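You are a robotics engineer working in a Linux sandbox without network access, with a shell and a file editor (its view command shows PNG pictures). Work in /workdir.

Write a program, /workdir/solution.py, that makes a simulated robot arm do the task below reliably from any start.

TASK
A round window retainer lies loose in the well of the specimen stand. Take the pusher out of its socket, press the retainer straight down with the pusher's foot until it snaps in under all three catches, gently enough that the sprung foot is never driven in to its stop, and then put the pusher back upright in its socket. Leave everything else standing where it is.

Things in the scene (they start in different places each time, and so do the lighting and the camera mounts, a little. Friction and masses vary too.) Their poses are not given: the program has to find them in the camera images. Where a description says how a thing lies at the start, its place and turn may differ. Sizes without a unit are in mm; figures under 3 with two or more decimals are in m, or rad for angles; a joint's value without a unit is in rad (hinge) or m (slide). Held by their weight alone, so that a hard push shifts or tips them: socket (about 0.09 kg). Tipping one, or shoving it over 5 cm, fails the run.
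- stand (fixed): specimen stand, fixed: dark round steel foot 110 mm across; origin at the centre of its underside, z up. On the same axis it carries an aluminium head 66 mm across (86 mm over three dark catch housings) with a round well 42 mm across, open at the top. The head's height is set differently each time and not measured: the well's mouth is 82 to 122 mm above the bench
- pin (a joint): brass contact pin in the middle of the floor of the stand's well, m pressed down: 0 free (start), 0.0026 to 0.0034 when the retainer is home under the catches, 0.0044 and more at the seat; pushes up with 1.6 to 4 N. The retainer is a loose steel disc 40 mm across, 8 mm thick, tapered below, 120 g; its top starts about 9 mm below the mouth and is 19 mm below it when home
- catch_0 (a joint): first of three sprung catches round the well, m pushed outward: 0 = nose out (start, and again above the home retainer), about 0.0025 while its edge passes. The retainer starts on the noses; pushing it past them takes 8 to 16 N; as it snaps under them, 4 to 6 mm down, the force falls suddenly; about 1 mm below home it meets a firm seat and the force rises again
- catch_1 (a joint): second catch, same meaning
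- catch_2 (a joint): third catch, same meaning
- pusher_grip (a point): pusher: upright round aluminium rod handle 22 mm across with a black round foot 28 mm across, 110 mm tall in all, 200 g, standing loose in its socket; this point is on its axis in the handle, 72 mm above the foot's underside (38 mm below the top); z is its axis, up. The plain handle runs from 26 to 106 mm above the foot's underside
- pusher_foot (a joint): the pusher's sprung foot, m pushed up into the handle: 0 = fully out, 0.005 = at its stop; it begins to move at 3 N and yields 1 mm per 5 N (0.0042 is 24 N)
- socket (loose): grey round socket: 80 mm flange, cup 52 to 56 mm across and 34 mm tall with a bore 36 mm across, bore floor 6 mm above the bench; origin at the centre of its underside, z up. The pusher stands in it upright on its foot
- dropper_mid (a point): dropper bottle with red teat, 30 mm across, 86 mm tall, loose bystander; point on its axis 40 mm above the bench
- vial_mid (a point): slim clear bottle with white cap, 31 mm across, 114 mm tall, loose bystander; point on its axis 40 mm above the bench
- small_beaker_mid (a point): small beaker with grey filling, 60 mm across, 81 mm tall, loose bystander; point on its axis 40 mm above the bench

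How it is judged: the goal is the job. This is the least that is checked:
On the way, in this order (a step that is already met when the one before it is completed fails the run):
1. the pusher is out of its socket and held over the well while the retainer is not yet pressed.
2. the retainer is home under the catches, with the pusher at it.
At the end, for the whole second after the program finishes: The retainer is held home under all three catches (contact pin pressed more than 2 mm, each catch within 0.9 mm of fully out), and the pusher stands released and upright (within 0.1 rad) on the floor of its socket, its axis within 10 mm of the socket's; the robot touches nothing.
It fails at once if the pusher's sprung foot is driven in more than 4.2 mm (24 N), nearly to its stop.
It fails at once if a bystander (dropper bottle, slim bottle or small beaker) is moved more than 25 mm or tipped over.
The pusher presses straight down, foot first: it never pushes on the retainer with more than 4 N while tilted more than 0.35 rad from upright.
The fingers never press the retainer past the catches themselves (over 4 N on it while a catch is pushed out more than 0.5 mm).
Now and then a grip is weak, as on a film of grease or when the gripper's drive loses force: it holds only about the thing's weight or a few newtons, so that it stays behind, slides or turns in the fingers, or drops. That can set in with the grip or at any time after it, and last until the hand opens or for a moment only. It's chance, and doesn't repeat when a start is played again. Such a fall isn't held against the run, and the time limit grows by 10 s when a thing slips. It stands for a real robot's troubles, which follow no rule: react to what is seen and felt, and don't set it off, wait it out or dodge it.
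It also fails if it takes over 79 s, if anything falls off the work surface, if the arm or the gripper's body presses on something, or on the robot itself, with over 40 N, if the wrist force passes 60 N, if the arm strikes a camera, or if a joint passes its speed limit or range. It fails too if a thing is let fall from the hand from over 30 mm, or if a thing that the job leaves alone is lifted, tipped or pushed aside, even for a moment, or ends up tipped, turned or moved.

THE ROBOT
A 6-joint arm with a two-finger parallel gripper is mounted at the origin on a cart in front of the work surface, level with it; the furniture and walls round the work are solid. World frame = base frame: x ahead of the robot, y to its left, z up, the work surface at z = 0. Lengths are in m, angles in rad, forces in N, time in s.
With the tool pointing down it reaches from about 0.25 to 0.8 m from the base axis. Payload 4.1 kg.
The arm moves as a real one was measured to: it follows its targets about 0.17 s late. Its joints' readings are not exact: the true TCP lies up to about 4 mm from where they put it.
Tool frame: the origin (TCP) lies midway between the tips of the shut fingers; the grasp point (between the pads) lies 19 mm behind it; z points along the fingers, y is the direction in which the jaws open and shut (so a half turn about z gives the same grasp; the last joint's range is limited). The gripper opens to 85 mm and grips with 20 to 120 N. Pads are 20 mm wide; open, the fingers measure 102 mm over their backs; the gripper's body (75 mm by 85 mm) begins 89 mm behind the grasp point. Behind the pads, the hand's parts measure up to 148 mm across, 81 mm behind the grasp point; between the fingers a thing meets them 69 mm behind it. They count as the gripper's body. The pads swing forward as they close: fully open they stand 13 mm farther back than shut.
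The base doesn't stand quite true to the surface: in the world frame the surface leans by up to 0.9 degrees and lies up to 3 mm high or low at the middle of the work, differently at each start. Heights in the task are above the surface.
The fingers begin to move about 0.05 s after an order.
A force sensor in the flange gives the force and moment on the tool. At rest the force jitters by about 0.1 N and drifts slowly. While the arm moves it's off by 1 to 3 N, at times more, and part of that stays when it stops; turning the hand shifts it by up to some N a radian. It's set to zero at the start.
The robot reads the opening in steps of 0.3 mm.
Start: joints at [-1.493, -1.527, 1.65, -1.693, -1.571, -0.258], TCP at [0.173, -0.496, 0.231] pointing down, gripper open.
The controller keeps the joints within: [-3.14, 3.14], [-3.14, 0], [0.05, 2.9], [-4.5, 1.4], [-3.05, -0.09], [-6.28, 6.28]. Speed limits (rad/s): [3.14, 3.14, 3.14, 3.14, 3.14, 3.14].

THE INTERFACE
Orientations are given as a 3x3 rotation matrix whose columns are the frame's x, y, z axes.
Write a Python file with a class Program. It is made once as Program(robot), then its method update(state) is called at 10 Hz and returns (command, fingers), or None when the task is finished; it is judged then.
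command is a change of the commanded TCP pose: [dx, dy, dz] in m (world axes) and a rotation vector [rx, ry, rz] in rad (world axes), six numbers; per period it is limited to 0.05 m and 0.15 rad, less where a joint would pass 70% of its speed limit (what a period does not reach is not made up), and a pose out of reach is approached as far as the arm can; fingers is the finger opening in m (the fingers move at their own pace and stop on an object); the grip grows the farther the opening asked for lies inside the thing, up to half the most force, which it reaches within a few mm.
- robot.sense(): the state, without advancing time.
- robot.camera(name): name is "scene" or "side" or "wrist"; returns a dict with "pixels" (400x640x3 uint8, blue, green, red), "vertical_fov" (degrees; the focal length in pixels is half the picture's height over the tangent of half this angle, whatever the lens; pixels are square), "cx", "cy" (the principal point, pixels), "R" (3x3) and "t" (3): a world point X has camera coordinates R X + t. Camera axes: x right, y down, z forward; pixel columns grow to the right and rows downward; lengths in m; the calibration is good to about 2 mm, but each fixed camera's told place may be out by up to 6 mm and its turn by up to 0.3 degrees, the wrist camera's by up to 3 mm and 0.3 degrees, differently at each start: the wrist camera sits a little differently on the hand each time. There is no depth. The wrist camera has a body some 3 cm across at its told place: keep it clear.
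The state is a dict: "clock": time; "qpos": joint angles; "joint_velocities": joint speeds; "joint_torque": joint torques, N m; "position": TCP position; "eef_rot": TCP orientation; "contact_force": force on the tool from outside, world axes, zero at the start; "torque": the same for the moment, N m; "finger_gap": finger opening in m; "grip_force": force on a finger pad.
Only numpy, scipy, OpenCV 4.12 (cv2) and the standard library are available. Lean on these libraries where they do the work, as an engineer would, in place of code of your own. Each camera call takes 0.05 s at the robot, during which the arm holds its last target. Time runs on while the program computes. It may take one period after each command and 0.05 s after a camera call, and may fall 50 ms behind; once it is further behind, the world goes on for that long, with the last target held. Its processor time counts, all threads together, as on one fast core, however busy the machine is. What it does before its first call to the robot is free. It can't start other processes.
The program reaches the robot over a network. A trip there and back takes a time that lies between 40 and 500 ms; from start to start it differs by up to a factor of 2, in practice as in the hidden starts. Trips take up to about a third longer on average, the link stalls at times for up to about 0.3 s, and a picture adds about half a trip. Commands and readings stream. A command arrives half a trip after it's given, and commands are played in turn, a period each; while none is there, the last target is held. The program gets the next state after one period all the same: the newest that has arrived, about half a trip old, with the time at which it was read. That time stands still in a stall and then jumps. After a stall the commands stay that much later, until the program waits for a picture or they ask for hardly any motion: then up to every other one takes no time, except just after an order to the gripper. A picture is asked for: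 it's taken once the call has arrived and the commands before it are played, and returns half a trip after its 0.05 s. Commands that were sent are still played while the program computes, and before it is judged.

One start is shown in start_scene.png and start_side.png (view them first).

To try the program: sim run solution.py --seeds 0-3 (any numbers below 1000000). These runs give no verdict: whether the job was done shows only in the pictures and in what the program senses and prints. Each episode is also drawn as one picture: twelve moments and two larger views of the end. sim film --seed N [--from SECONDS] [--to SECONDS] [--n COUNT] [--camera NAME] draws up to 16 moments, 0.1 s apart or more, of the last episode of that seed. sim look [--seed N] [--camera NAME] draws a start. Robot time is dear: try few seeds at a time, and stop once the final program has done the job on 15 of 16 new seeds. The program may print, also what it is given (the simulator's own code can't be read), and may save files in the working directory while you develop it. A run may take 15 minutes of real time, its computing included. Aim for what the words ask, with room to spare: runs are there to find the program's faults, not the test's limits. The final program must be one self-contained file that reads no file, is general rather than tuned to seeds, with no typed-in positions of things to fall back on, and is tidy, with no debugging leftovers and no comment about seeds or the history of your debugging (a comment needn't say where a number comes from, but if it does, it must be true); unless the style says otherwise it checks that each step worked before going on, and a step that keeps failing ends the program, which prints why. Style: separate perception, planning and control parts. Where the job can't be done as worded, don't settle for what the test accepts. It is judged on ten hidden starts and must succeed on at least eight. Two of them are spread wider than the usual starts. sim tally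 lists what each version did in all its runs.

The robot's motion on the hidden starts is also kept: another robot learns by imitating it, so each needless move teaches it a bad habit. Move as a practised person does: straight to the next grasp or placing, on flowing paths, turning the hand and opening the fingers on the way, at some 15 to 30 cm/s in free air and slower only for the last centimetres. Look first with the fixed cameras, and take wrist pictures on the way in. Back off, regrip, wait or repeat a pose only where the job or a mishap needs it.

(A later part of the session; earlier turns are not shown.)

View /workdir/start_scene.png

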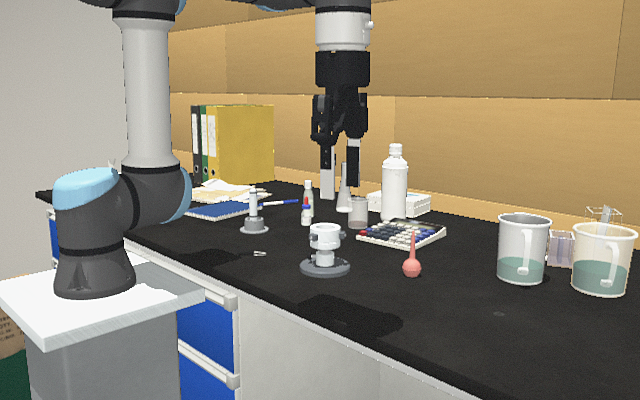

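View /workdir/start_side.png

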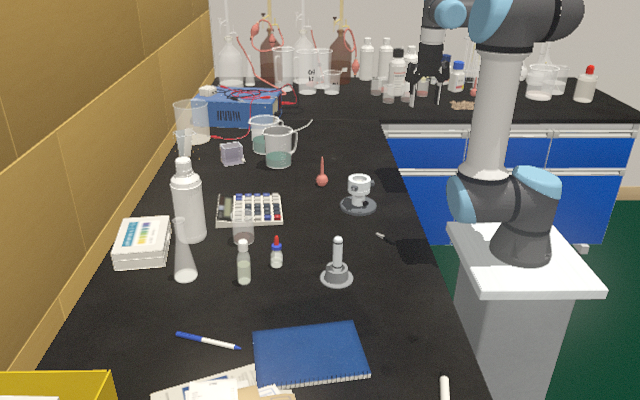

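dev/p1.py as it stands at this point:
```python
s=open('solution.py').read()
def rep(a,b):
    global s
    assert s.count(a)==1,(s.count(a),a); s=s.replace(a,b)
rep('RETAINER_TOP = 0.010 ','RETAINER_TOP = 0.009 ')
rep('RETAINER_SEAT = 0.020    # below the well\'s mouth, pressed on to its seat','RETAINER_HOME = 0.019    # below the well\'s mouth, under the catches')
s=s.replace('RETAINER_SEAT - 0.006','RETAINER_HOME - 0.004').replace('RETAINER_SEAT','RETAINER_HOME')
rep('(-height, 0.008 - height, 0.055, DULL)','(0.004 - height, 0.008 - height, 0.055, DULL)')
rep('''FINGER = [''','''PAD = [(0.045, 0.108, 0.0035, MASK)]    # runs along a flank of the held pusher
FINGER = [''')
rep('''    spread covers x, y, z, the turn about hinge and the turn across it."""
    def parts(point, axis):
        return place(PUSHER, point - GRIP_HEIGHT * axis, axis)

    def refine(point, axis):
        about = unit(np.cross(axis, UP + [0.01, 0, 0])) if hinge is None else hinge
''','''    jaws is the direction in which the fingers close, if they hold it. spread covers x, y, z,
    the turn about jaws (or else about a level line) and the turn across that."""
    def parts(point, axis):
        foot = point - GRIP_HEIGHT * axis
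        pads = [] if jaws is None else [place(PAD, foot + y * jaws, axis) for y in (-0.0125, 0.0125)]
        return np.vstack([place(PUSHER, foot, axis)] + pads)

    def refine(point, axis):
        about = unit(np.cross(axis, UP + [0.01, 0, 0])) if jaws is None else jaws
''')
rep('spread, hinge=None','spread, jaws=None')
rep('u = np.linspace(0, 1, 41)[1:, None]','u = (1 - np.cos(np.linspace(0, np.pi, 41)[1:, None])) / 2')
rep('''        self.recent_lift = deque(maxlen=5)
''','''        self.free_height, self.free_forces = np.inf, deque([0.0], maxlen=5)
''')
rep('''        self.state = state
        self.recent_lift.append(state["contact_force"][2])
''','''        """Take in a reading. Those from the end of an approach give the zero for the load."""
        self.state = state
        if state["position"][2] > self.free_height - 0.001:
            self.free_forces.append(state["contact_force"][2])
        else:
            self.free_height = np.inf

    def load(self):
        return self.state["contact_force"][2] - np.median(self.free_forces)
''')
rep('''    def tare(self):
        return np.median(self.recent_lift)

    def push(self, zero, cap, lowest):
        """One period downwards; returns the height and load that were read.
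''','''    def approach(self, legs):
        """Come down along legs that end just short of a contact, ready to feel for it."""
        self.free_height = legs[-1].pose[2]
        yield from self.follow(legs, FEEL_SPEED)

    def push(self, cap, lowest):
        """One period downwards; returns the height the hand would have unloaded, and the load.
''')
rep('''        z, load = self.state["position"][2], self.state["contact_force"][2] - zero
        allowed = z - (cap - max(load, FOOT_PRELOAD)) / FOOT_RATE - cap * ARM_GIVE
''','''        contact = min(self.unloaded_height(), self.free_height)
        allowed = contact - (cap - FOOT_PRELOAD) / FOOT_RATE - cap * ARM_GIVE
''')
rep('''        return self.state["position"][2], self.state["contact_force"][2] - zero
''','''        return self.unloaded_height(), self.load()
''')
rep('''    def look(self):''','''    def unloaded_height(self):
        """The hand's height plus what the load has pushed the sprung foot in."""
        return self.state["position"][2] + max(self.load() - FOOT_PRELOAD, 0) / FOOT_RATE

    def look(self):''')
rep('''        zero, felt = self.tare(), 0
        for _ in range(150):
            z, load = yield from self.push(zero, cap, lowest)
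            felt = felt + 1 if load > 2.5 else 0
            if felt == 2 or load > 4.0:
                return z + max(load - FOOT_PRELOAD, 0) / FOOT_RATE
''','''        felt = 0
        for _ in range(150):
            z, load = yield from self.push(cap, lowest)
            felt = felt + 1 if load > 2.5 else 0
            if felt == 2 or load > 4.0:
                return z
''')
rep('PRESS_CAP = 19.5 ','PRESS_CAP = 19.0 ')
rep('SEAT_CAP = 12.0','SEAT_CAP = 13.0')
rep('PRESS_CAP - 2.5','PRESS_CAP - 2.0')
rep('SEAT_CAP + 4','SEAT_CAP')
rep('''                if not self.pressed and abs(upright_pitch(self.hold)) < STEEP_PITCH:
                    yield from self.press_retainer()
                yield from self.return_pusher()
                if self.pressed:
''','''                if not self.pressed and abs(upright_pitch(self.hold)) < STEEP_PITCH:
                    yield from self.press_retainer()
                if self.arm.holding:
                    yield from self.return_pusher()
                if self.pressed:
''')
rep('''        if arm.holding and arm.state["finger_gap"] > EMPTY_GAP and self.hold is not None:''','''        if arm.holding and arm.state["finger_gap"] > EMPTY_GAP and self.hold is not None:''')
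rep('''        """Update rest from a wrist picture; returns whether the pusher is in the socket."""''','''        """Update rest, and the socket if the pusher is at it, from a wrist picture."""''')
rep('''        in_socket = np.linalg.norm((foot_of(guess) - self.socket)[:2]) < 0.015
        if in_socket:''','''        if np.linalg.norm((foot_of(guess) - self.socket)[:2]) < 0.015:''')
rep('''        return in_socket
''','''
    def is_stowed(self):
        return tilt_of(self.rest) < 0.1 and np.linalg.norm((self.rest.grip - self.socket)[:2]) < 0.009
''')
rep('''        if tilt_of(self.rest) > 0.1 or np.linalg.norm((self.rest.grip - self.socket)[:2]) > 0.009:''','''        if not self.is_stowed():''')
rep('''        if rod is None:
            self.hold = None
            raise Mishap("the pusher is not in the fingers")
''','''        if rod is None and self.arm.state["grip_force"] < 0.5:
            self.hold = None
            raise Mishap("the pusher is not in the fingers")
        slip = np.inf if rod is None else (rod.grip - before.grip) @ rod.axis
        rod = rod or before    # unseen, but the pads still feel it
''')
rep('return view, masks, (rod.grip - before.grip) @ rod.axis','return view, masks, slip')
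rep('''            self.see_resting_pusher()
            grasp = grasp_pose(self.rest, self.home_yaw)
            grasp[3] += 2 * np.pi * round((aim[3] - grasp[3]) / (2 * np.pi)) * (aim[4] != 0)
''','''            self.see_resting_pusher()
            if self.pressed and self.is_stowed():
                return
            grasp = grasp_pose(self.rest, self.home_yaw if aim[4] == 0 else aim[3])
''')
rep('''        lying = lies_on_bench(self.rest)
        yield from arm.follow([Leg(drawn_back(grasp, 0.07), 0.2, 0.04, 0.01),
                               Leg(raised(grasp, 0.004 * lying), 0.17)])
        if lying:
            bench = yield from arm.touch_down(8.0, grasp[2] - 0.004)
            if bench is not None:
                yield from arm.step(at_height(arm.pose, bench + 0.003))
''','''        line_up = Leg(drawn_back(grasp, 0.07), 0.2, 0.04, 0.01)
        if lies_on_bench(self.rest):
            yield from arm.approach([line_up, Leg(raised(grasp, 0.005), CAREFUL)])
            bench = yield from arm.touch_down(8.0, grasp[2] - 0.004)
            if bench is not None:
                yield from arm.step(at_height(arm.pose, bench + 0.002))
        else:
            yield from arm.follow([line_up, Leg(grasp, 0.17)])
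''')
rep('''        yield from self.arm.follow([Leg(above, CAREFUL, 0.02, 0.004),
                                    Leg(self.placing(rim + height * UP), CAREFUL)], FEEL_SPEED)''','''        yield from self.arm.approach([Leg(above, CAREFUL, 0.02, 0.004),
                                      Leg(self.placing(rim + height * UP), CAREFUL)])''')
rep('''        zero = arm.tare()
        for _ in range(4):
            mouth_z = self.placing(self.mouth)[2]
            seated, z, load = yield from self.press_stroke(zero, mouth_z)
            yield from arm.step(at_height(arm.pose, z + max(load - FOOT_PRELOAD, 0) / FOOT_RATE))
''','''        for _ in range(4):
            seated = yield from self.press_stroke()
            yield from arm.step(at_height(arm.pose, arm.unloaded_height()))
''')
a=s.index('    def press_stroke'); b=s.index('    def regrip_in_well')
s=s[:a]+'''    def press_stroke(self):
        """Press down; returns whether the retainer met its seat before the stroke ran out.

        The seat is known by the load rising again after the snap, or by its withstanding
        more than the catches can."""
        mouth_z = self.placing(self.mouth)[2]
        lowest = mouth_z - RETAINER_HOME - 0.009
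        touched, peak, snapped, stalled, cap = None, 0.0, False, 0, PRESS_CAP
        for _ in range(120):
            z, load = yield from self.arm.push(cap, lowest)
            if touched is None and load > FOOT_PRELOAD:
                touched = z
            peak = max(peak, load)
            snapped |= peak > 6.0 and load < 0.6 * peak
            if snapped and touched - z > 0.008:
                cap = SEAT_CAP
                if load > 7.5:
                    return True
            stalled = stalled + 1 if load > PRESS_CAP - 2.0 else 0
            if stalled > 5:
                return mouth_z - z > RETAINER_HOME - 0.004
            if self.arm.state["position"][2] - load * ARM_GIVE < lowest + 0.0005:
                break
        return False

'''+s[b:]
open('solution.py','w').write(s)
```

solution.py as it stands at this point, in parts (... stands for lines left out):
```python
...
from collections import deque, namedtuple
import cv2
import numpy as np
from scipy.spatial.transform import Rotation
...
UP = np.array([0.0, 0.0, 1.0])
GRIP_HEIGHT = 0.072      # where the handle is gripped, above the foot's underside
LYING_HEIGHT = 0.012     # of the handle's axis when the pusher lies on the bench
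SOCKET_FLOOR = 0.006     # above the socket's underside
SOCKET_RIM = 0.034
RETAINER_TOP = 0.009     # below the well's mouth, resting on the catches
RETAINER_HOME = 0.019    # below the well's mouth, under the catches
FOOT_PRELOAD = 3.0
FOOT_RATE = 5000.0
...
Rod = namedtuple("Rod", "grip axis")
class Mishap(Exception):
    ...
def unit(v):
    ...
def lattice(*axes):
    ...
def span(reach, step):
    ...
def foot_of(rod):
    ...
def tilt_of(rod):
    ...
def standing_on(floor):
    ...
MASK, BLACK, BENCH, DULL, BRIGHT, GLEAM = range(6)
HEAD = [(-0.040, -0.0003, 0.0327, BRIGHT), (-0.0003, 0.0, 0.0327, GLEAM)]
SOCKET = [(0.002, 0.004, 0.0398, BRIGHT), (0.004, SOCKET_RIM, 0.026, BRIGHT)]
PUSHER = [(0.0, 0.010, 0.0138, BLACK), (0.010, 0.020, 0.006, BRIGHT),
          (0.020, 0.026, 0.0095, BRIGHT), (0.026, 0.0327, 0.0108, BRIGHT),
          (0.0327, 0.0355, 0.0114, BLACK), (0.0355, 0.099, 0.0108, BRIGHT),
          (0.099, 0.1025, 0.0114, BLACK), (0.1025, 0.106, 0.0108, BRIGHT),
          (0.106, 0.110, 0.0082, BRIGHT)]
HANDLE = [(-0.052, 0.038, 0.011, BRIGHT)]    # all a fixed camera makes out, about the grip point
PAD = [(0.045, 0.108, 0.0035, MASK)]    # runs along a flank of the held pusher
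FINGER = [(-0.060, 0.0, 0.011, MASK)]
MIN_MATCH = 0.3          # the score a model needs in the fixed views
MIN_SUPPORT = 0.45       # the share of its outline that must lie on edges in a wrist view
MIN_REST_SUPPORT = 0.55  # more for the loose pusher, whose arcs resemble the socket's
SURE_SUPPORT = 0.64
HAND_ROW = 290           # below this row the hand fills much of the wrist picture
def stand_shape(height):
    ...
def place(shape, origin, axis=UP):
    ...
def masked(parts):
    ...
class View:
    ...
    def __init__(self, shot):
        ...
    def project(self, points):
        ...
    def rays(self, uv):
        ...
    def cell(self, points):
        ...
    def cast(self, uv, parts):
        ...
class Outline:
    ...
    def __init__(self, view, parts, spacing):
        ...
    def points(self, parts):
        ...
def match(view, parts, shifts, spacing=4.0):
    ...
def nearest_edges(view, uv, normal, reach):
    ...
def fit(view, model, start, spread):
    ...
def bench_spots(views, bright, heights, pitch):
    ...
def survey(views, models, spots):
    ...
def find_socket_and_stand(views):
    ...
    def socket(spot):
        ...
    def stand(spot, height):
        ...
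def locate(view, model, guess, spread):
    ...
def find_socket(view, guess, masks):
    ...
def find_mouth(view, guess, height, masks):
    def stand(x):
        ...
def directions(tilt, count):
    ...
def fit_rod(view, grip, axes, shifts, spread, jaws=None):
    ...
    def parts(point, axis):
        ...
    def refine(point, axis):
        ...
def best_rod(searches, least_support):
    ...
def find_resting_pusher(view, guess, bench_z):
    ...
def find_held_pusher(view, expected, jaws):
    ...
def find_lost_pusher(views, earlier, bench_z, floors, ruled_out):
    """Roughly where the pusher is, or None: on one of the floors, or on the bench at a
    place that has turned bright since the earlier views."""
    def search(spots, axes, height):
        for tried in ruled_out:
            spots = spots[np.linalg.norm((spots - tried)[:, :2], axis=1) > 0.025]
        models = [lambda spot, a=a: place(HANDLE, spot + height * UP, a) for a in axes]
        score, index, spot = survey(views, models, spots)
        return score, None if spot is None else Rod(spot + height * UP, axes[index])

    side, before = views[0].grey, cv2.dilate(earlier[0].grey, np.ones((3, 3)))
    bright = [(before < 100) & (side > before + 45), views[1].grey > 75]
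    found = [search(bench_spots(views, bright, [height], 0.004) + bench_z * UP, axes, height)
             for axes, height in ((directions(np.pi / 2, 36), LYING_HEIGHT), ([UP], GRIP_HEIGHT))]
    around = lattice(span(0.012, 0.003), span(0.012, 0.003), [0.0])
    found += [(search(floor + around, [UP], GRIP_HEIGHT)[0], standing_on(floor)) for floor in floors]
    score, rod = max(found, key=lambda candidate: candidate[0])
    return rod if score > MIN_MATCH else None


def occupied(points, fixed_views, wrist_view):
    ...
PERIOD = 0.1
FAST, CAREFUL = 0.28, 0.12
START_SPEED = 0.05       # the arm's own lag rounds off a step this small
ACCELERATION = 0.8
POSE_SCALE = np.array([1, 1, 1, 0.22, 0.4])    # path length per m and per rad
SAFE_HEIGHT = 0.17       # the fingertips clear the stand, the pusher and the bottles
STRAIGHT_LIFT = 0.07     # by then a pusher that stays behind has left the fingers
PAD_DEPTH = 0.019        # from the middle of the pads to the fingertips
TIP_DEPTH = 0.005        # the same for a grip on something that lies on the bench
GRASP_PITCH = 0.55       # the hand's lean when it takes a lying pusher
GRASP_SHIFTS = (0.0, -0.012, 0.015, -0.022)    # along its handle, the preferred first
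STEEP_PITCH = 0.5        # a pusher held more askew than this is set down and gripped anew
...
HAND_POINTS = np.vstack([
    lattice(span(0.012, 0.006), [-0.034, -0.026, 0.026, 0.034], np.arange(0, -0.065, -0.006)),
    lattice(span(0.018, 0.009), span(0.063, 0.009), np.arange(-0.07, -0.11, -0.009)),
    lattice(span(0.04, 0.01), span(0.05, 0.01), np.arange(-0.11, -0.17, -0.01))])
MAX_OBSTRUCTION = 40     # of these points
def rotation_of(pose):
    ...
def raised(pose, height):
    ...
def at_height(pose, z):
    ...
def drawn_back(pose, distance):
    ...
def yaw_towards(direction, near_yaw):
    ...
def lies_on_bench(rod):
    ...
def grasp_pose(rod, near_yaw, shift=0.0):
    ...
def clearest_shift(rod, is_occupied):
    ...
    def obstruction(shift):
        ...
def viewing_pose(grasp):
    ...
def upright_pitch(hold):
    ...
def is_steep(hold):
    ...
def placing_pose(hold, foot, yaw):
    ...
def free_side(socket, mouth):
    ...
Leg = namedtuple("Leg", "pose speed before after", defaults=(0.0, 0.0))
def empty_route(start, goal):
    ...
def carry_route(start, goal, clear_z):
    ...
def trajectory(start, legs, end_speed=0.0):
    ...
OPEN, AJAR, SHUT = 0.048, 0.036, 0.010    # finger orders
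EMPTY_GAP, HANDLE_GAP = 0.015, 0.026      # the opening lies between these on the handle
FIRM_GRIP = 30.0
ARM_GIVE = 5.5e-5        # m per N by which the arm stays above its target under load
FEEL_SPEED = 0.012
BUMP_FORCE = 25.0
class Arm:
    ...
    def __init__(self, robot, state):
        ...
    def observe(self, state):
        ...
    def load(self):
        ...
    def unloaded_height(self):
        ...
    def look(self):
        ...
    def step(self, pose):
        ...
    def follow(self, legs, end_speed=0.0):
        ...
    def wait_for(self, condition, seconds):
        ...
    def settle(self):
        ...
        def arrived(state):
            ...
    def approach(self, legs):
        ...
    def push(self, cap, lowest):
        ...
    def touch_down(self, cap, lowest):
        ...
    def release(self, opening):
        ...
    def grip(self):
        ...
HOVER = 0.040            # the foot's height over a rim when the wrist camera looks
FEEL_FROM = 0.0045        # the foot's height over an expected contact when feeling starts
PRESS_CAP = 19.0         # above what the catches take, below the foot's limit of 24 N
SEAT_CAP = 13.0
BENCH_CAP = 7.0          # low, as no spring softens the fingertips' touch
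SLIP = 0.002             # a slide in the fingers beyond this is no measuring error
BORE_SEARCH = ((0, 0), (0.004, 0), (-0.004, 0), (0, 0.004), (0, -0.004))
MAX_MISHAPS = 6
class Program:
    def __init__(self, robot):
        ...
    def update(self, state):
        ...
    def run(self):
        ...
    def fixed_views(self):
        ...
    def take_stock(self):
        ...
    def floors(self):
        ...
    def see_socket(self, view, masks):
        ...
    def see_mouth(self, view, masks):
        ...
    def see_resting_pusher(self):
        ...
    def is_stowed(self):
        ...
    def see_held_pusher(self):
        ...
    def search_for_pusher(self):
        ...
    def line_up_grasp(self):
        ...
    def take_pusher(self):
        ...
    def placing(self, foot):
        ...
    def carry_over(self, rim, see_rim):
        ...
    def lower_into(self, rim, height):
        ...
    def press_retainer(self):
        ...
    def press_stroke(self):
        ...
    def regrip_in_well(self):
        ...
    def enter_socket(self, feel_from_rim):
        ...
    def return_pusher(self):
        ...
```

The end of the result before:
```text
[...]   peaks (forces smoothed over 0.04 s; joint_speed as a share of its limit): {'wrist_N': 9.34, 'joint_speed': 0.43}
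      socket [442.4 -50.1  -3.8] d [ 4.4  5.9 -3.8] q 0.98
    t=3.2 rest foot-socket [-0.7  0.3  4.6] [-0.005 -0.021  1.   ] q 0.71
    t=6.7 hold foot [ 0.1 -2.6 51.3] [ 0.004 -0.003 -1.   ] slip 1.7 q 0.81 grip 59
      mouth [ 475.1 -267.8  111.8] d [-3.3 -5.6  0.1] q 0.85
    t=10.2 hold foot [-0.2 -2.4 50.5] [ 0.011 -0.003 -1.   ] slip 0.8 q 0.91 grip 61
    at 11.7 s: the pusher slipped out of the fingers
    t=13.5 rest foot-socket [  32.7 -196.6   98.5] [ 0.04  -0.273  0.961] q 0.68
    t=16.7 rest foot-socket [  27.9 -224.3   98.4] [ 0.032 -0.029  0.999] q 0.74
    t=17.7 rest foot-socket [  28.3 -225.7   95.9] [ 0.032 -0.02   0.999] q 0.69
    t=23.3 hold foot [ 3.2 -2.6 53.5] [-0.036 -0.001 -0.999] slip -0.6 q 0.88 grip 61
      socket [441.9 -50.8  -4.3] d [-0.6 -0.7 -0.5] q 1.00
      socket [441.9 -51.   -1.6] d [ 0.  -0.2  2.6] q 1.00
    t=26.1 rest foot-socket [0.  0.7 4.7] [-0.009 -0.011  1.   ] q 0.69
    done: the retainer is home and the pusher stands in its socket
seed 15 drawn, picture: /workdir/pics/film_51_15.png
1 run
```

```bash
cd /workdir; cat > dev/p11.py <<'E'
exec(open('dev/p1.py').read().split("rep('RETAINER_TOP")[0])
rep('''    found += [(search(floor + around, [UP], GRIP_HEIGHT)[0], standing_on(floor)) for floor in floors]
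''','''    for floor in floors:    # likelier places than any other, so they get a head start
        score, rod = search(floor + around, [UP], GRIP_HEIGHT)
        if rod is not None:
            found.append((score + 0.15, standing_on(floor)))
''')
open('solution.py','w').write(s)
E
python3 dev/p11.py; awk 'length>100{print FILENAME": "FNR": "length}' solution.py; wc -l solution.py; sed -n '1,95p' solution.py; echo ......; sed -n '/^def bench_spots/,/^# ---.* control/p' solution.py
```

```bash
cd /workdir; sed -n '/^# ---.* control/,$p' solution.py
```

```text
solution.py: 318: 101
solution.py: 783: 102
solution.py: 796: 105
971 solution.py
"""Press the window retainer home with the pusher, then put the pusher back in its socket.

Perception  fits models made of cylinders to the edges in the pictures.
Planning    turns what was found into hand poses and smooth paths.
Control     streams the paths, presses under a force cap and watches the grip.
Program     runs the steps, checks each one and recovers from slips.

Units are m, rad, N and s. A hand pose is [x, y, z, yaw, pitch].
"""
from collections import deque, namedtuple

import cv2
import numpy as np
from scipy.spatial.transform import Rotation

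cv2.setNumThreads(1)

UP = np.array([0.0, 0.0, 1.0])

GRIP_HEIGHT = 0.072      # where the handle is gripped, above the foot's underside
LYING_HEIGHT = 0.012     # of the handle's axis when the pusher lies on the bench
SOCKET_FLOOR = 0.006     # above the socket's underside
SOCKET_RIM = 0.034
RETAINER_TOP = 0.009     # below the well's mouth, resting on the catches
RETAINER_HOME = 0.019    # below the well's mouth, under the catches
FOOT_PRELOAD = 3.0
FOOT_RATE = 5000.0

# The pusher: its grip point and the unit vector from its foot to its top.
Rod = namedtuple("Rod", "grip axis")


class Mishap(Exception):
    """A step did not work; the message says why."""


def unit(v):
    return v / np.linalg.norm(v, axis=-1, keepdims=True)


def lattice(*axes):
    """All combinations of the given coordinates, one per row."""
    return np.stack(np.meshgrid(*axes, indexing="ij"), axis=-1).reshape(-1, len(axes))


def span(reach, step):
    return np.arange(-reach, reach + step / 2, step)


def foot_of(rod):
    return rod.grip - GRIP_HEIGHT * rod.axis


def tilt_of(rod):
    return np.arccos(np.clip(rod.axis[2], -1, 1))


def standing_on(floor):
    return Rod(floor + GRIP_HEIGHT * UP, UP)


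# ---------------------------------------------------------------- perception

# A shape is a list of coaxial cylinders (bottom, top, radius, tone). Tones only rank
# brightness; a MASK part hides what is behind it and has no edges of its own.
MASK, BLACK, BENCH, DULL, BRIGHT, GLEAM = range(6)
HEAD = [(-0.040, -0.0003, 0.0327, BRIGHT), (-0.0003, 0.0, 0.0327, GLEAM)]
SOCKET = [(0.002, 0.004, 0.0398, BRIGHT), (0.004, SOCKET_RIM, 0.026, BRIGHT)]
PUSHER = [(0.0, 0.010, 0.0138, BLACK), (0.010, 0.020, 0.006, BRIGHT),
          (0.020, 0.026, 0.0095, BRIGHT), (0.026, 0.0327, 0.0108, BRIGHT),
          (0.0327, 0.0355, 0.0114, BLACK), (0.0355, 0.099, 0.0108, BRIGHT),
          (0.099, 0.1025, 0.0114, BLACK), (0.1025, 0.106, 0.0108, BRIGHT),
          (0.106, 0.110, 0.0082, BRIGHT)]
HANDLE = [(-0.052, 0.038, 0.011, BRIGHT)]    # all a fixed camera makes out, about the grip point
PAD = [(0.045, 0.108, 0.0035, MASK)]    # runs along a flank of the held pusher
FINGER = [(-0.060, 0.0, 0.011, MASK)]
MIN_MATCH = 0.3          # the score a model needs in the fixed views
MIN_SUPPORT = 0.45       # the share of its outline that must lie on edges in a wrist view
MIN_REST_SUPPORT = 0.55  # more for the loose pusher, whose arcs resemble the socket's
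SURE_SUPPORT = 0.64
HAND_ROW = 290           # below this row the hand fills much of the wrist picture


def stand_shape(height):
    """The whole stand, with its origin at the well's mouth."""
    return HEAD + [(0.004 - height, 0.008 - height, 0.055, DULL),
                   (0.008 - height, 0.038 - height, 0.019, BRIGHT),
                   (0.038 - height, -0.040, 0.012, BRIGHT)]


def place(shape, origin, axis=UP):
    """A shape in the world: rows of [bottom centre, top centre, radius, tone]."""
    rows = np.array(shape)
    return np.hstack([origin + rows[:, :1] * axis, origin + rows[:, 1:2] * axis, rows[:, 2:]])

......
def bench_spots(views, bright, heights, pitch):
    """Places within reach above which every view is bright at all the given heights."""
    spots = lattice(np.arange(0.25, 0.8, pitch), span(0.5, pitch), [0.0])
    for view, mask in zip(views, bright):
        mask = cv2.dilate(np.uint8(mask), np.ones((7, 7), np.uint8))
        for height in heights:
            spots = spots[mask[view.cell(spots + height * UP)] > 0]
    return spots


def survey(views, models, spots):
    """The best (score, model index, spot) in the fixed views, which may be some pixels out.

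    A model is a function from a spot to its parts."""
    if len(spots) == 0:
        return 0.0, 0, None
    spots = spots[::len(spots) // 20000 + 1]
    middle, total = np.median(spots, axis=0), np.zeros((len(models), len(spots)))
    for view in views:
        cells = view.cell(spots)
        for row, model in zip(total, models):
            score = match(view, model(middle), spots - middle, 5.0)
            image = np.zeros_like(view.grey)
            np.maximum.at(image, cells, score)
            row += 0.8 * cv2.dilate(image, np.ones((9, 9), np.uint8))[cells] + 0.2 * score
    index, best = np.unravel_index(total.argmax(), total.shape)
    return total[index, best] / len(views), index, spots[best]


def find_socket_and_stand(views):
    """From the fixed views: the socket's origin, the well's mouth and the stand's height."""
    def socket(spot):
        return np.vstack([place(SOCKET, spot), place(PUSHER, spot + SOCKET_FLOOR * UP)])

    def stand(spot, height):
        return place(stand_shape(height), spot + height * UP)

    spots = bench_spots(views, [v.grey > 75 for v in views], (0.03, 0.055, 0.078), 0.004)
    heights = (0.087, 0.097, 0.107, 0.117)
    score, index, base = survey(views, [lambda s, h=h: stand(s, h) for h in heights], spots)
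    if score < MIN_MATCH:
        raise Mishap("the fixed cameras do not show the stand")
    score, _, origin = survey(views, [socket], spots[np.linalg.norm(spots - base, axis=1) > 0.08])
    if score < MIN_MATCH:
        raise Mishap("the fixed cameras do not show the pusher in its socket")
    fits = [fit(v, lambda x: stand(x[:3], x[3]), np.r_[base, heights[index]], [0.008] * 4)
            for v in views]
    height = np.average([x[3] for x, _ in fits], weights=[s ** 2 + 1e-6 for _, s in fits])
    return origin, base + height * UP, height


def locate(view, model, guess, spread):
    """Fit a thing that stands within some 3 cm of guess; returns its origin, or None.

    The model's parameters are its origin, then deviations from its nominal form."""
    start = np.r_[guess, np.zeros(len(spread) - 3)]
    shifts = lattice(span(0.03, 0.0015), span(0.03, 0.0015), [0.0])
    start[:3] += shifts[match(view, model(start), shifts).argmax()]
    x, support = fit(view, model, start, spread)
    return x[:3] if support >= MIN_SUPPORT else None


def find_socket(view, guess, masks):
    return locate(view, lambda x: np.vstack([place(SOCKET, x), masks]), guess, [0.005] * 3)


def find_mouth(view, guess, height, masks):
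    def stand(x):
        return np.vstack([place(stand_shape(height + x[3]), x[:3], unit(np.r_[x[4:], 1])), masks])

    return locate(view, stand, guess, [0.005, 0.005, 0.005, 0.003, 0.006, 0.006])


def directions(tilt, count):
    """Unit vectors spread evenly round the vertical at the given tilt."""
    turn = np.arange(count) * 2 * np.pi / count
    return np.column_stack([np.sin(tilt) * np.cos(turn), np.sin(tilt) * np.sin(turn),
                            np.full(count, np.cos(tilt))])


def fit_rod(view, grip, axes, shifts, spread, jaws=None):
    """The pusher near grip: the best of the given axes and shifts, refined, and its support.

    jaws is the direction in which the fingers close, if they hold it. spread covers x, y, z,
    the turn about jaws (or else about a level line) and the turn across that."""
    def parts(point, axis):
        foot = point - GRIP_HEIGHT * axis
        pads = [] if jaws is None else [place(PAD, foot + y * jaws, axis) for y in (-0.0125, 0.0125)]
        return np.vstack([place(PUSHER, foot, axis)] + pads)

    def refine(point, axis):
        about = unit(np.cross(axis, UP + [0.01, 0, 0])) if jaws is None else jaws
        turns = np.array([np.cross(about, axis), about])
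        x, support = fit(view, lambda x: parts(x[:3], unit(axis + x[3:] @ turns)),
                         np.r_[point, 0, 0], spread)
        return Rod(x[:3], unit(axis + x[3:] @ turns)), support

    scores = np.array([match(view, parts(grip, axis), shifts) for axis in axes])
    best = np.argsort(-scores.max(axis=1))[:4]
    return max((refine(grip + shifts[scores[i].argmax()], axes[i]) for i in best),
               key=lambda found: found[1])


def best_rod(searches, least_support):
    """The best rod of a series of ever wider searches, or None; a convincing one ends it."""
    best, best_support = None, least_support
    for rod, support in searches:
        if support > best_support:
            best, best_support = rod, support
        if support > SURE_SUPPORT:
            break
    return best


def find_resting_pusher(view, guess, bench_z):
    """The pusher standing, leaning or lying near guess, or None."""
    if tilt_of(guess) > 1.0:
        grip = np.r_[guess.grip[:2], bench_z + LYING_HEIGHT]
        shifts = lattice(span(0.04, 0.002), span(0.04, 0.002), [0.0])
        options = [(directions(np.pi / 2 + 0.03, 72), [0.005, 0.005, 0.0005, 0.01, 0.05])]
    else:
        grip = foot_of(guess) + GRIP_HEIGHT * UP
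        shifts = lattice(span(0.03, 0.0012), span(0.03, 0.0012), [0.0])
        leaning = np.vstack([directions(0.14, 8), directions(0.28, 14), directions(0.42, 20)])
        options = [([UP], [0.004, 0.004, 0.002, 0.015, 0.015]),
                   (leaning, [0.004, 0.004, 0.002, 0.05, 0.05])]
    return best_rod((fit_rod(view, grip, axes, shifts, spread) for axes, spread in options),
                    MIN_REST_SUPPORT)


def find_held_pusher(view, expected, jaws):
    """The pusher in the fingers, which may have slid or turned about jaws, or None."""
    frame = np.array([np.cross(jaws, expected.axis), jaws, expected.axis])
    shifts = lattice(span(0.005, 0.00125), span(0.004, 0.001), span(0.044, 0.002)) @ frame
    turned = Rotation.from_rotvec(span(0.72, 0.08)[:, None] * jaws).apply(expected.axis)
    return best_rod((fit_rod(view, expected.grip, axes, shifts, [0.003] * 3 + [turn, 0.008], jaws)
                     for axes, turn in (([expected.axis], 0.02), (turned, 0.05))), MIN_SUPPORT)


def find_lost_pusher(views, earlier, bench_z, floors, ruled_out):
    """Roughly where the pusher is, or None: on one of the floors, or on the bench at a
    place that has turned bright since the earlier views."""
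    def search(spots, axes, height):
        for tried in ruled_out:
            spots = spots[np.linalg.norm((spots - tried)[:, :2], axis=1) > 0.025]
        models = [lambda spot, a=a: place(HANDLE, spot + height * UP, a) for a in axes]
        score, index, spot = survey(views, models, spots)
        return score, None if spot is None else Rod(spot + height * UP, axes[index])

    side, before = views[0].grey, cv2.dilate(earlier[0].grey, np.ones((3, 3)))
    bright = [(before < 100) & (side > before + 45), views[1].grey > 75]
    found = [search(bench_spots(views, bright, [height], 0.004) + bench_z * UP, axes, height)
             for axes, height in ((directions(np.pi / 2, 36), LYING_HEIGHT), ([UP], GRIP_HEIGHT))]
    around = lattice(span(0.012, 0.003), span(0.012, 0.003), [0.0])
    for floor in floors:    # likelier places than any other, so they get a head start
        score, rod = search(floor + around, [UP], GRIP_HEIGHT)
        if rod is not None:
            found.append((score + 0.15, standing_on(floor)))
    score, rod = max(found, key=lambda candidate: candidate[0])
    return rod if score > MIN_MATCH else None


def occupied(points, fixed_views, wrist_view):
    """Which points may lie in a thing: those behind which no camera sees the dark bench."""
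    verdict = np.ones(len(points), bool)
    for view in fixed_views:
        verdict &= cv2.dilate(view.grey, np.ones((5, 5)))[view.cell(points)] > 85
    rows, columns = wrist_view.cell(points)
    bench = np.median(wrist_view.grey[:HAND_ROW])
    return verdict & ((wrist_view.grey[rows, columns] > 1.5 * bench + 20) | (rows > HAND_ROW))


# ------------------------------------------------------------------ planning

PERIOD = 0.1
FAST, CAREFUL = 0.28, 0.12
START_SPEED = 0.05       # the arm's own lag rounds off a step this small
ACCELERATION = 0.8
POSE_SCALE = np.array([1, 1, 1, 0.22, 0.4])    # path length per m and per rad
SAFE_HEIGHT = 0.17       # the fingertips clear the stand, the pusher and the bottles
STRAIGHT_LIFT = 0.07     # by then a pusher that stays behind has left the fingers
PAD_DEPTH = 0.019        # from the middle of the pads to the fingertips
TIP_DEPTH = 0.005        # the same for a grip on something that lies on the bench
GRASP_PITCH = 0.55       # the hand's lean when it takes a lying pusher
GRASP_SHIFTS = (0.0, -0.012, 0.015, -0.022)    # along its handle, the preferred first
STEEP_PITCH = 0.5        # a pusher held more askew than this is set down and gripped anew

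# Points that fill the open fingers, their linkage and the gripper's body, in the hand's frame.
HAND_POINTS = np.vstack([
    lattice(span(0.012, 0.006), [-0.034, -0.026, 0.026, 0.034], np.arange(0, -0.065, -0.006)),
    lattice(span(0.018, 0.009), span(0.063, 0.009), np.arange(-0.07, -0.11, -0.009)),
    lattice(span(0.04, 0.01), span(0.05, 0.01), np.arange(-0.11, -0.17, -0.01))])
MAX_OBSTRUCTION = 40     # of these points


def rotation_of(pose):
    return Rotation.from_euler("ZY", pose[3:]).as_matrix() @ np.diag([1.0, -1.0, -1.0])


def raised(pose, height):
    return pose + np.r_[height * UP, 0, 0]


def at_height(pose, z):
    return raised(pose, z - pose[2])


def drawn_back(pose, distance):
    return pose - np.r_[distance * rotation_of(pose)[:, 2], 0, 0]


def yaw_towards(direction, near_yaw):
    """The yaw, within half a turn of near_yaw, that points the hand's x axis along direction."""
    turn = np.arctan2(direction[1], direction[0]) - near_yaw
    return near_yaw + (turn + np.pi) % (2 * np.pi) - np.pi


def lies_on_bench(rod):
    return rod.grip[2] < 0.035


def grasp_pose(rod, near_yaw, shift=0.0):
    """The hand round the handle: along it if it stands, leaning towards its top if it lies."""
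    pose = np.r_[rod.grip + shift * rod.axis, near_yaw, 0.0]
    if tilt_of(rod) > 0.1:
        pose[3:] = yaw_towards(-rod.axis, near_yaw), -min(tilt_of(rod), GRASP_PITCH)
    return drawn_back(pose, -(TIP_DEPTH if lies_on_bench(rod) else PAD_DEPTH))


def clearest_shift(rod, is_occupied):
    """The shift along a lying pusher that leaves the hand most room, or None if none does."""
    def obstruction(shift):
        pose = grasp_pose(rod, 0.0, shift)
        points = pose[:3] + HAND_POINTS @ rotation_of(pose).T
        return np.sum(is_occupied(points[(points[:, 2] > 0.015) & (points[:, 2] < 0.13)]))

    counts = np.array([obstruction(shift) for shift in GRASP_SHIFTS])
    if counts.min() > MAX_OBSTRUCTION:
        return None
    return GRASP_SHIFTS[np.argmax(counts <= counts.min() + 5)]


def viewing_pose(grasp):
    """On the way in to a grasp, clear of everything, where the wrist camera sees the pusher."""
    return drawn_back(grasp, max(0.115, (SAFE_HEIGHT - grasp[2]) / np.cos(grasp[4])))


def upright_pitch(hold):
    """The hand's pitch that stands the pusher upright; hold is the rod in the hand's frame."""
    pitch = np.arctan2(-hold.axis[0], -hold.axis[2])
    return pitch if abs(pitch) > 0.04 else 0.0


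def is_steep(hold):
    return abs(upright_pitch(hold)) > STEEP_PITCH


def placing_pose(hold, foot, yaw):
    """The hand pose that has the held pusher upright with its foot at the given point."""
    pose = np.r_[foot, yaw, upright_pitch(hold)]
    pose[:3] -= rotation_of(pose) @ foot_of(hold)
    return pose


def free_side(socket, mouth):
    """Where a leaning hand has room at the socket: away from the stand, towards the robot."""
    return unit(unit((socket - mouth)[:2]) - 0.6 * unit(socket[:2]))


# A leg of a path: its end, its top speed, and how much is rounded off before and after its end.
Leg = namedtuple("Leg", "pose speed before after", defaults=(0.0, 0.0))


def empty_route(start, goal):
    """Legs for the open hand: up first if it is low, then over and down to goal."""
    legs = []
    clear_z = max(SAFE_HEIGHT, goal[2] - 0.03)
    if start[2] < clear_z - 0.005:
        legs.append(Leg(at_height(start, clear_z + 0.03), FAST, 0.03, 0.05))
    if np.linalg.norm(goal[:2] - start[:2]) > 0.1:
        legs.append(Leg(raised(goal, 0.04), FAST, 0.15, 0.04))
    return legs + [Leg(goal, FAST)]


def carry_route(start, goal, clear_z):
    """Legs for the hand with the pusher: straight up and out, over at clear_z, down to goal."""
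    top = at_height(start, max(clear_z, start[2] + STRAIGHT_LIFT + 0.03))
    over = at_height(goal, max(clear_z, goal[2] + 0.02))
    legs = [Leg(top, 0.22, top[2] - start[2] - STRAIGHT_LIFT, 0.07)]
    if abs(goal[3] - start[3]) > 0.5:    # swing round with the hand vertical
        legs.append(Leg(np.r_[(top[:3] + over[:3]) / 2, goal[3], 0.0], FAST, 0.03, 0.03))
    return legs + [Leg(over, FAST, 0.07, min(0.06, over[2] - goal[2])), Leg(goal, 0.2)]


def trajectory(start, legs, end_speed=0.0):
    """One pose per period along the legs, with rounded corners and limited acceleration."""
    ends = np.array([start] + [leg.pose for leg in legs]) * POSE_SCALE
    steps = np.diff(ends, axis=0, append=ends[-1:])
    lengths = np.linalg.norm(steps, axis=1) + 1e-12
    u = (1 - np.cos(np.linspace(0, np.pi, 41)[1:, None])) / 2
    points, limits, used = [ends[:1]], [[0.0]], 0.0
    for i, leg in enumerate(legs):
        before = min(leg.before, lengths[i] - used)
        used = min(leg.after, lengths[i + 1] * (1.0 if i + 2 == len(legs) else 0.5))
        enter = ends[i + 1] - steps[i] * before / lengths[i]
        leave = ends[i + 1] + steps[i + 1] * used / lengths[i + 1]
        points.append((1 - u) * points[-1][-1] + u * enter)
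        points.append((1 - u) ** 2 * enter + 2 * u * (1 - u) * ends[i + 1] + u ** 2 * leave)
        limits.append(np.full(2 * len(u), leg.speed))
    points, limits = np.vstack(points), np.concatenate(limits)
    distinct = np.r_[True, np.linalg.norm(np.diff(points, axis=0), axis=1) > 1e-7]
    points, limits = points[distinct], limits[distinct]
    if len(points) < 3:
        return np.empty((0, 5))
    chords = np.diff(points, axis=0)
    ds = np.linalg.norm(chords, axis=1)
    bend = np.linalg.norm(np.diff(unit(chords), axis=0), axis=1) / (ds[1:] + ds[:-1]) * 2
    limits[1:-1] = np.minimum(limits[1:-1], np.sqrt(1.5 * ACCELERATION / (bend + 1e-6)))
    limits[0], limits[-1] = START_SPEED, end_speed
    s = np.r_[0, np.cumsum(ds)]
    speed = np.sqrt(np.min(limits ** 2 + 2 * ACCELERATION * np.abs(s[:, None] - s), axis=1))
    time = np.r_[0, np.cumsum(2 * ds / (speed[1:] + speed[:-1]))]
    ticks = np.linspace(0, time[-1], int(np.ceil(time[-1] / PERIOD)) + 1)[1:]
    return np.column_stack([np.interp(ticks, time, column) for column in points.T]) / POSE_SCALE


# ------------------------------------------------------------------- control
```

```text
# ------------------------------------------------------------------- control

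OPEN, AJAR, SHUT = 0.048, 0.036, 0.010    # finger orders
EMPTY_GAP, HANDLE_GAP = 0.015, 0.026      # the opening lies between these on the handle
FIRM_GRIP = 30.0
ARM_GIVE = 5.5e-5        # m per N by which the arm stays above its target under load
FEEL_SPEED = 0.012
BUMP_FORCE = 25.0


class Arm:
    """Keeps the commanded pose. Its motions are generators of one command per period."""

    def __init__(self, robot, state):
        self.robot, self.state = robot, state
        rotation = np.array(state["eef_rot"])
        self.pose = np.r_[state["position"], np.arctan2(rotation[1, 0], rotation[0, 0]), 0.0]
        self.rotation, self.fingers, self.holding = rotation, state["finger_gap"], False
        self.free_height, self.free_forces = np.inf, deque([0.0], maxlen=5)
        view = View(robot.camera("wrist"))    # at rest, this tells how the camera sits on the hand
        self.mount = view.R @ rotation, view.R @ self.pose[:3] + view.t

    def observe(self, state):
        """Take in a reading. Those from the end of an approach give the zero for the load."""
        self.state = state
        if state["position"][2] > self.free_height - 0.001:
            self.free_forces.append(state["contact_force"][2])
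        else:
            self.free_height = np.inf

    def load(self):
        return self.state["contact_force"][2] - np.median(self.free_forces)

    def unloaded_height(self):
        """The hand's height plus what the load has pushed the sprung foot in."""
        return self.state["position"][2] + max(self.load() - FOOT_PRELOAD, 0) / FOOT_RATE

    def look(self):
        """A wrist picture, with the hand's rotation and position at the time it was taken."""
        view = View(self.robot.camera("wrist"))
        return view, view.R.T @ self.mount[0], view.R.T @ (self.mount[1] - view.t)

    def step(self, pose):
        rotation = rotation_of(pose)
        turn = Rotation.from_matrix(rotation @ self.rotation.T).as_rotvec()
        command = np.r_[pose[:3] - self.pose[:3], turn]
        self.pose, self.rotation = pose, rotation
        yield command, self.fingers
        if self.holding and self.state["finger_gap"] < EMPTY_GAP:
            raise Mishap("the pusher slipped out of the fingers")

    def follow(self, legs, end_speed=0.0):
        limit = BUMP_FORCE + np.linalg.norm(self.state["contact_force"])
        for pose in trajectory(self.pose, legs, end_speed):
            yield from self.step(pose)
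            if np.linalg.norm(self.state["contact_force"]) > limit:
                raise Mishap("the hand ran into something")

    def wait_for(self, condition, seconds):
        for _ in range(round(seconds / PERIOD)):
            if condition(self.state):
                break
            yield from self.step(self.pose)
        return condition(self.state)

    def settle(self):
        """Let the arm come to rest and, if it fell short of its target, go on from there."""
        def arrived(state):
            return np.linalg.norm(state["position"] - self.pose[:3]) < 0.002

        if not (yield from self.wait_for(arrived, 1.5)):
            self.rotation = np.array(self.state["eef_rot"])
            ahead = self.rotation[:, 0]
            self.pose = np.r_[self.state["position"], yaw_towards(ahead, self.pose[3]),
                              -np.arcsin(ahead[2])]

    def approach(self, legs):
        """Come down along legs that end just short of a contact, ready to feel for it."""
        self.free_height = legs[-1].pose[2]
        yield from self.follow(legs, FEEL_SPEED)

    def push(self, cap, lowest):
        """One period downwards; returns the height the hand would have unloaded, and the load.

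        The target never leads the last reading by more than the sprung foot and the arm
        give before the load reaches cap, so late readings cannot cause an overload."""
        contact = min(self.unloaded_height(), self.free_height)
        allowed = contact - (cap - FOOT_PRELOAD) / FOOT_RATE - cap * ARM_GIVE
        target = max(allowed, lowest, self.pose[2] - FEEL_SPEED * PERIOD)
        yield from self.step(at_height(self.pose, min(target, self.pose[2])))
        return self.unloaded_height(), self.load()

    def touch_down(self, cap, lowest):
        """Feel downwards; returns the height of the contact, or None if lowest comes first."""
        felt = 0
        for _ in range(150):
            z, load = yield from self.push(cap, lowest)
            felt = felt + 1 if load > 2.5 else 0
            if felt == 2 or load > 4.0:
                return z
            if z < lowest + 0.0005:
                break
        return None

    def release(self, opening):
        self.fingers, self.holding = opening, False
        yield from self.step(self.pose)
        if not (yield from self.wait_for(lambda s: s["finger_gap"] > HANDLE_GAP, 2.5)):
            raise Mishap("the fingers do not open")

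    def grip(self):
        """Close on the handle, and open and close again if the grip is felt to be weak."""
        for _ in range(3):
            self.fingers = SHUT
            yield from self.wait_for(lambda s: s["finger_gap"] < HANDLE_GAP, 2.5)
            firm = yield from self.wait_for(lambda s: s["grip_force"] > FIRM_GRIP, 0.7)
            if not EMPTY_GAP < self.state["finger_gap"] < HANDLE_GAP:
                raise Mishap("the fingers did not close on the handle")
            if firm:
                self.holding = True
                return
            print("the grip is weak: gripping again")
            yield from self.release(AJAR)
        raise Mishap("the grip stays weak")


# ------------------------------------------------------------------- the job

HOVER = 0.040            # the foot's height over a rim when the wrist camera looks
FEEL_FROM = 0.0045        # the foot's height over an expected contact when feeling starts
PRESS_CAP = 19.0         # above what the catches take, below the foot's limit of 24 N
SEAT_CAP = 13.0
BENCH_CAP = 7.0          # low, as no spring softens the fingertips' touch
SLIP = 0.002             # a slide in the fingers beyond this is no measuring error
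BORE_SEARCH = ((0, 0), (0.004, 0), (-0.004, 0), (0, 0.004), (0, -0.004))
MAX_MISHAPS = 6


class Program:
    def __init__(self, robot):
        self.robot, self.arm = robot, None
        self.pressed = False
        self.rest = None     # where the pusher is believed to be while it is not held
        self.hold = None     # the pusher in the hand's frame while it is held
        self.ruled_out = []
        self.steps = self.run()

    def update(self, state):
        if self.arm is None:
            self.arm = Arm(self.robot, state)
        self.arm.observe(state)
        return next(self.steps, None)

    def run(self):
        try:
            self.first_views = self.fixed_views()
            self.socket, self.mouth, self.stand_height = find_socket_and_stand(self.first_views)
        except Mishap as mishap:
            print("giving up:", mishap)
            return
        self.home_yaw, self.socket_seen = self.arm.pose[3], False
        self.rest = standing_on(self.socket + SOCKET_FLOOR * UP)
        for _ in range(MAX_MISHAPS + 1):
            try:
                if not self.arm.holding:
                    yield from self.take_pusher()
                if not self.pressed and not is_steep(self.hold):
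                    yield from self.press_retainer()
                if self.arm.holding:
                    yield from self.return_pusher()
                if self.pressed:
                    print("done: the retainer is home and the pusher stands in its socket")
                    return
            except Mishap as mishap:
                print(f"at {self.arm.state['clock']:.1f} s: {mishap}")
                self.take_stock()
        print("giving up: the step keeps failing")

    def fixed_views(self):
        return [View(self.robot.camera(name)) for name in ("side", "scene")]

    def take_stock(self):
        """After a mishap: let an empty hand go, and guess where a lost pusher is."""
        arm = self.arm
        if arm.holding and arm.state["finger_gap"] > EMPTY_GAP and self.hold is not None:
            return
        if arm.holding:
            near = [floor for floor in self.floors()
                    if np.linalg.norm((floor - arm.state["position"])[:2]) < 0.04]
            self.rest = standing_on(near[0]) if near else None
        arm.holding, arm.fingers, self.hold = False, OPEN, None

    def floors(self):
        """Where the pusher's foot would stand in the socket and in the well."""
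        depth = RETAINER_HOME if self.pressed else RETAINER_TOP
        return self.socket + SOCKET_FLOOR * UP, self.mouth - depth * UP

    def see_socket(self, view, masks):
        origin = find_socket(view, self.socket, masks)
        if origin is None:
            raise Mishap("the wrist camera does not show the socket")
        if not self.socket_seen:    # the fixed cameras are out by much the same at the stand
            self.mouth[:2] += (origin - self.socket)[:2]
        self.socket, self.socket_seen = origin, True

    def see_mouth(self, view, masks):
        mouth = find_mouth(view, self.mouth, self.stand_height, masks)
        if mouth is None:
            raise Mishap("the wrist camera does not show the stand's head")
        self.mouth = mouth

    def see_resting_pusher(self):
        """Update rest, and the socket if the pusher is at it; returns the wrist picture."""
        guess = self.rest
        for _ in range(2):    # the first picture may be blurred by the arm's motion
            view, _, _ = self.arm.look()
            if np.linalg.norm((foot_of(guess) - self.socket)[:2]) < 0.015:
                self.see_socket(view, masked(place(PUSHER, foot_of(guess), guess.axis)))
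                guess = standing_on(self.socket + SOCKET_FLOOR * UP)
            self.rest = find_resting_pusher(view, guess, self.socket[2])
            if self.rest is not None:
                return view
        self.ruled_out.append(guess.grip)
        raise Mishap("the pusher is not where it was expected")

    def is_stowed(self):
        return tilt_of(self.rest) < 0.1 and np.linalg.norm((self.rest.grip - self.socket)[:2]) < 0.009

    def see_held_pusher(self):
        """Update hold from a wrist picture; returns it, the hand's masks and the pusher's slip."""
        view, rotation, position = self.arm.look()
        before = Rod(position + rotation @ self.hold.grip, rotation @ self.hold.axis)
        rod = find_held_pusher(view, before, rotation[:, 1])
        if rod is None and self.arm.state["grip_force"] < 0.5:
            self.hold = None
            raise Mishap("the pusher is not in the fingers")
        slip = np.inf if rod is None else (rod.grip - before.grip) @ rod.axis
        rod = rod or before    # unseen, but the pads still feel it
        self.hold = Rod((rod.grip - position) @ rotation, rod.axis @ rotation)
        fingers = [place(FINGER, position + y * rotation[:, 1], rotation[:, 2]) for y in (-0.014, 0.014)]
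        masks = masked(np.vstack(fingers + [place(PUSHER, foot_of(rod), rod.axis)]))
        return view, masks, slip

    def search_for_pusher(self):
        arm = self.arm
        yield from arm.follow([Leg(at_height(arm.pose, max(arm.pose[2], SAFE_HEIGHT)), FAST)])
        self.rest = find_lost_pusher(self.fixed_views(), self.first_views, self.socket[2],
                                     self.floors(), self.ruled_out)
        if self.rest is None:
            self.ruled_out = []
            raise Mishap("the fixed cameras do not show the pusher")

    def line_up_grasp(self):
        """Come in over the pusher and measure it; returns the pose in which to grip it.

        One picture does, unless it shows that the pusher calls for another way in."""
        arm, yaw, shift = self.arm, self.home_yaw, None
        aim = grasp_pose(Rod(self.rest.grip, UP), yaw)
        for _ in range(4):
            yield from arm.follow(empty_route(arm.pose, viewing_pose(aim)))
            view = self.see_resting_pusher()
            if lies_on_bench(self.rest) and shift is None:
                shift = clearest_shift(self.rest, lambda p: occupied(p, self.first_views, view))
                if shift is None:
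                    raise Mishap("the hand has no room to take the fallen pusher")
            grasp = grasp_pose(self.rest, yaw, shift or 0.0)
            if np.linalg.norm((grasp - aim) * POSE_SCALE) < 0.045:
                return grasp
            aim, yaw = grasp, grasp[3]
        raise Mishap("the pusher does not come to rest")

    def take_pusher(self):
        arm = self.arm
        arm.fingers = OPEN
        if self.rest is None:
            yield from self.search_for_pusher()
        grasp = yield from self.line_up_grasp()
        if self.pressed and self.is_stowed():
            return
        line_up = Leg(drawn_back(grasp, 0.07), 0.2, 0.04, 0.01)
        if lies_on_bench(self.rest):
            yield from arm.settle()
            yield from arm.approach([line_up, Leg(raised(grasp, 0.007), CAREFUL)])
            bench = yield from arm.touch_down(BENCH_CAP, grasp[2] - 0.008)
            if bench is not None:
                yield from arm.step(at_height(arm.pose, bench + 0.002))
        else:
            yield from arm.follow([line_up, Leg(grasp, 0.17)])
        yield from arm.step(arm.pose)
        yield from arm.grip()
        rotation = rotation_of(arm.pose)
        axis = self.rest.axis if tilt_of(self.rest) > 0.1 else UP
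        self.hold = Rod((self.rest.grip - arm.pose[:3]) @ rotation, axis @ rotation)
        self.rest, self.ruled_out = None, []

    def placing(self, foot):
        """The hand pose that puts the foot at the given point."""
        yaw = self.home_yaw
        if is_steep(self.hold):
            lean = np.sign(upright_pitch(self.hold))
            yaw = yaw_towards(lean * free_side(self.socket, self.mouth), yaw)
        return placing_pose(self.hold, foot, yaw)

    def carry_over(self, rim, see_rim):
        """Carry the pusher to above rim() and measure both; returns whether it has slipped."""
        arm, slipped = self.arm, False
        for _ in range(3):    # look again only if the pusher has turned in the fingers
            goal = self.placing(rim() + HOVER * UP)
            if np.linalg.norm((goal - arm.pose)[:2]) > 0.04 or abs(goal[3] - arm.pose[3]) > 0.5:
                clear = max(self.mouth[2] + HOVER, 0.13) + np.linalg.norm(foot_of(self.hold))
                yield from arm.follow(carry_route(arm.pose, goal, clear))
            else:
                yield from arm.follow([Leg(at_height(arm.pose, goal[2]), 0.2, 0.01, 0.01),
                                       Leg(goal, CAREFUL)])
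            view, masks, slip = self.see_held_pusher()
            if not is_steep(self.hold):    # the camera looks past the rim if the hand leans far
                see_rim(view, masks)
            slipped |= abs(slip) > 3 * SLIP
            if np.abs(self.placing(rim())[3:] - arm.pose[3:]).max() < 0.1:
                return slipped
        raise Mishap("the pusher keeps turning in the fingers")

    def lower_into(self, rim, height):
        """Line the foot up above the rim and bring it down to the given height from it."""
        above = self.placing(rim + max(0.012, height + 0.004) * UP)
        yield from self.arm.approach([Leg(above, CAREFUL, 0.02, 0.004),
                                      Leg(self.placing(rim + height * UP), CAREFUL)])

    def press_retainer(self):
        arm = self.arm
        slipped = yield from self.carry_over(lambda: self.mouth, self.see_mouth)
        if is_steep(self.hold):
            raise Mishap("the pusher has turned too far in the fingers to press with")
        yield from self.lower_into(self.mouth, FEEL_FROM * (3 if slipped else 1) - RETAINER_TOP)
        for _ in range(4):
            seated = yield from self.press_stroke()
            yield from arm.step(at_height(arm.pose, arm.unloaded_height()))
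            _, _, slip = self.see_held_pusher()
            if abs(slip) < SLIP and arm.state["grip_force"] > FIRM_GRIP:
                if not seated:
                    raise Mishap("the retainer did not go home")
                self.pressed = True
                return
            print(f"the pusher slid {1000 * slip:.0f} mm in the fingers: gripping again")
            yield from self.regrip_in_well()
        raise Mishap("the pusher keeps sliding in the fingers")

    def press_stroke(self):
        """Press down; returns whether the retainer met its seat before the stroke ran out.

        The seat is known by the load rising again after the snap, or by its withstanding
        more than the catches can."""
        mouth_z = self.placing(self.mouth)[2]
        lowest = mouth_z - RETAINER_HOME - 0.012
        touched, peak, snapped, stalled, cap = None, 0.0, False, 0, PRESS_CAP
        for _ in range(180):
            z, load = yield from self.arm.push(cap, lowest)
            if touched is None and load > FOOT_PRELOAD:
                touched = z
            peak = max(peak, load)
            snapped |= peak > 6.0 and load < 0.6 * peak
            if snapped and touched - z > 0.008:
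                cap = SEAT_CAP
                if load > 7.5:
                    return True
            stalled = stalled + 1 if load > PRESS_CAP - 2.0 else 0
            if stalled > 5:
                return mouth_z - z > RETAINER_HOME - 0.004
            if self.arm.state["position"][2] - load * ARM_GIVE < lowest + 0.0005:
                break
        return False

    def regrip_in_well(self):
        """Leave the pusher standing on the retainer and take it again at the usual height."""
        arm = self.arm
        rotation = rotation_of(arm.pose)
        grip = arm.pose[:3] + rotation @ self.hold.grip
        self.rest, self.hold = Rod(grip, UP), None
        yield from arm.release(AJAR)
        yield from arm.follow([Leg(at_height(arm.pose, grip[2] - PAD_DEPTH), CAREFUL)])
        yield from arm.step(arm.pose)
        yield from arm.grip()
        self.rest, self.hold = None, Rod((grip - arm.pose[:3]) @ rotation, UP @ rotation)
        self.see_held_pusher()

    def enter_socket(self, feel_from_rim):
        """Lower the foot on to the socket's floor, feeling about for the bore if it misses."""
        arm, depth = self.arm, SOCKET_RIM - SOCKET_FLOOR
        turn = Rotation.from_euler("z", arm.pose[3])
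        for ahead, aside in BORE_SEARCH:
            rim = self.socket + turn.apply([ahead, aside, SOCKET_RIM])
            rim_z = self.placing(rim)[2]
            if feel_from_rim:
                yield from arm.settle()
            yield from self.lower_into(rim, 1.5 * FEEL_FROM if feel_from_rim else FEEL_FROM - depth)
            contact = yield from arm.touch_down(SEAT_CAP, rim_z - depth - 0.008)
            if contact is None:    # a weak grip lets the handle slide before a load builds up
                return
            yield from arm.step(at_height(arm.pose, contact))
            if contact < rim_z - 0.010:
                return
            yield from arm.follow([Leg(raised(arm.pose, 0.012), CAREFUL)])
            feel_from_rim = True
        raise Mishap("the foot does not go into the socket")

    def return_pusher(self):
        arm = self.arm
        slipped = yield from self.carry_over(lambda: self.socket + SOCKET_RIM * UP, self.see_socket)
        yield from self.enter_socket(slipped or arm.pose[4] != 0)
        self.rest, self.hold = standing_on(self.socket + SOCKET_FLOOR * UP), None
        yield from arm.release(OPEN)
        yield from arm.follow([Leg(at_height(arm.pose, self.socket[2] + 0.15), 0.22)])
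        self.see_resting_pusher()
        if not self.is_stowed():
            raise Mishap("the pusher does not stand upright in its socket")
```

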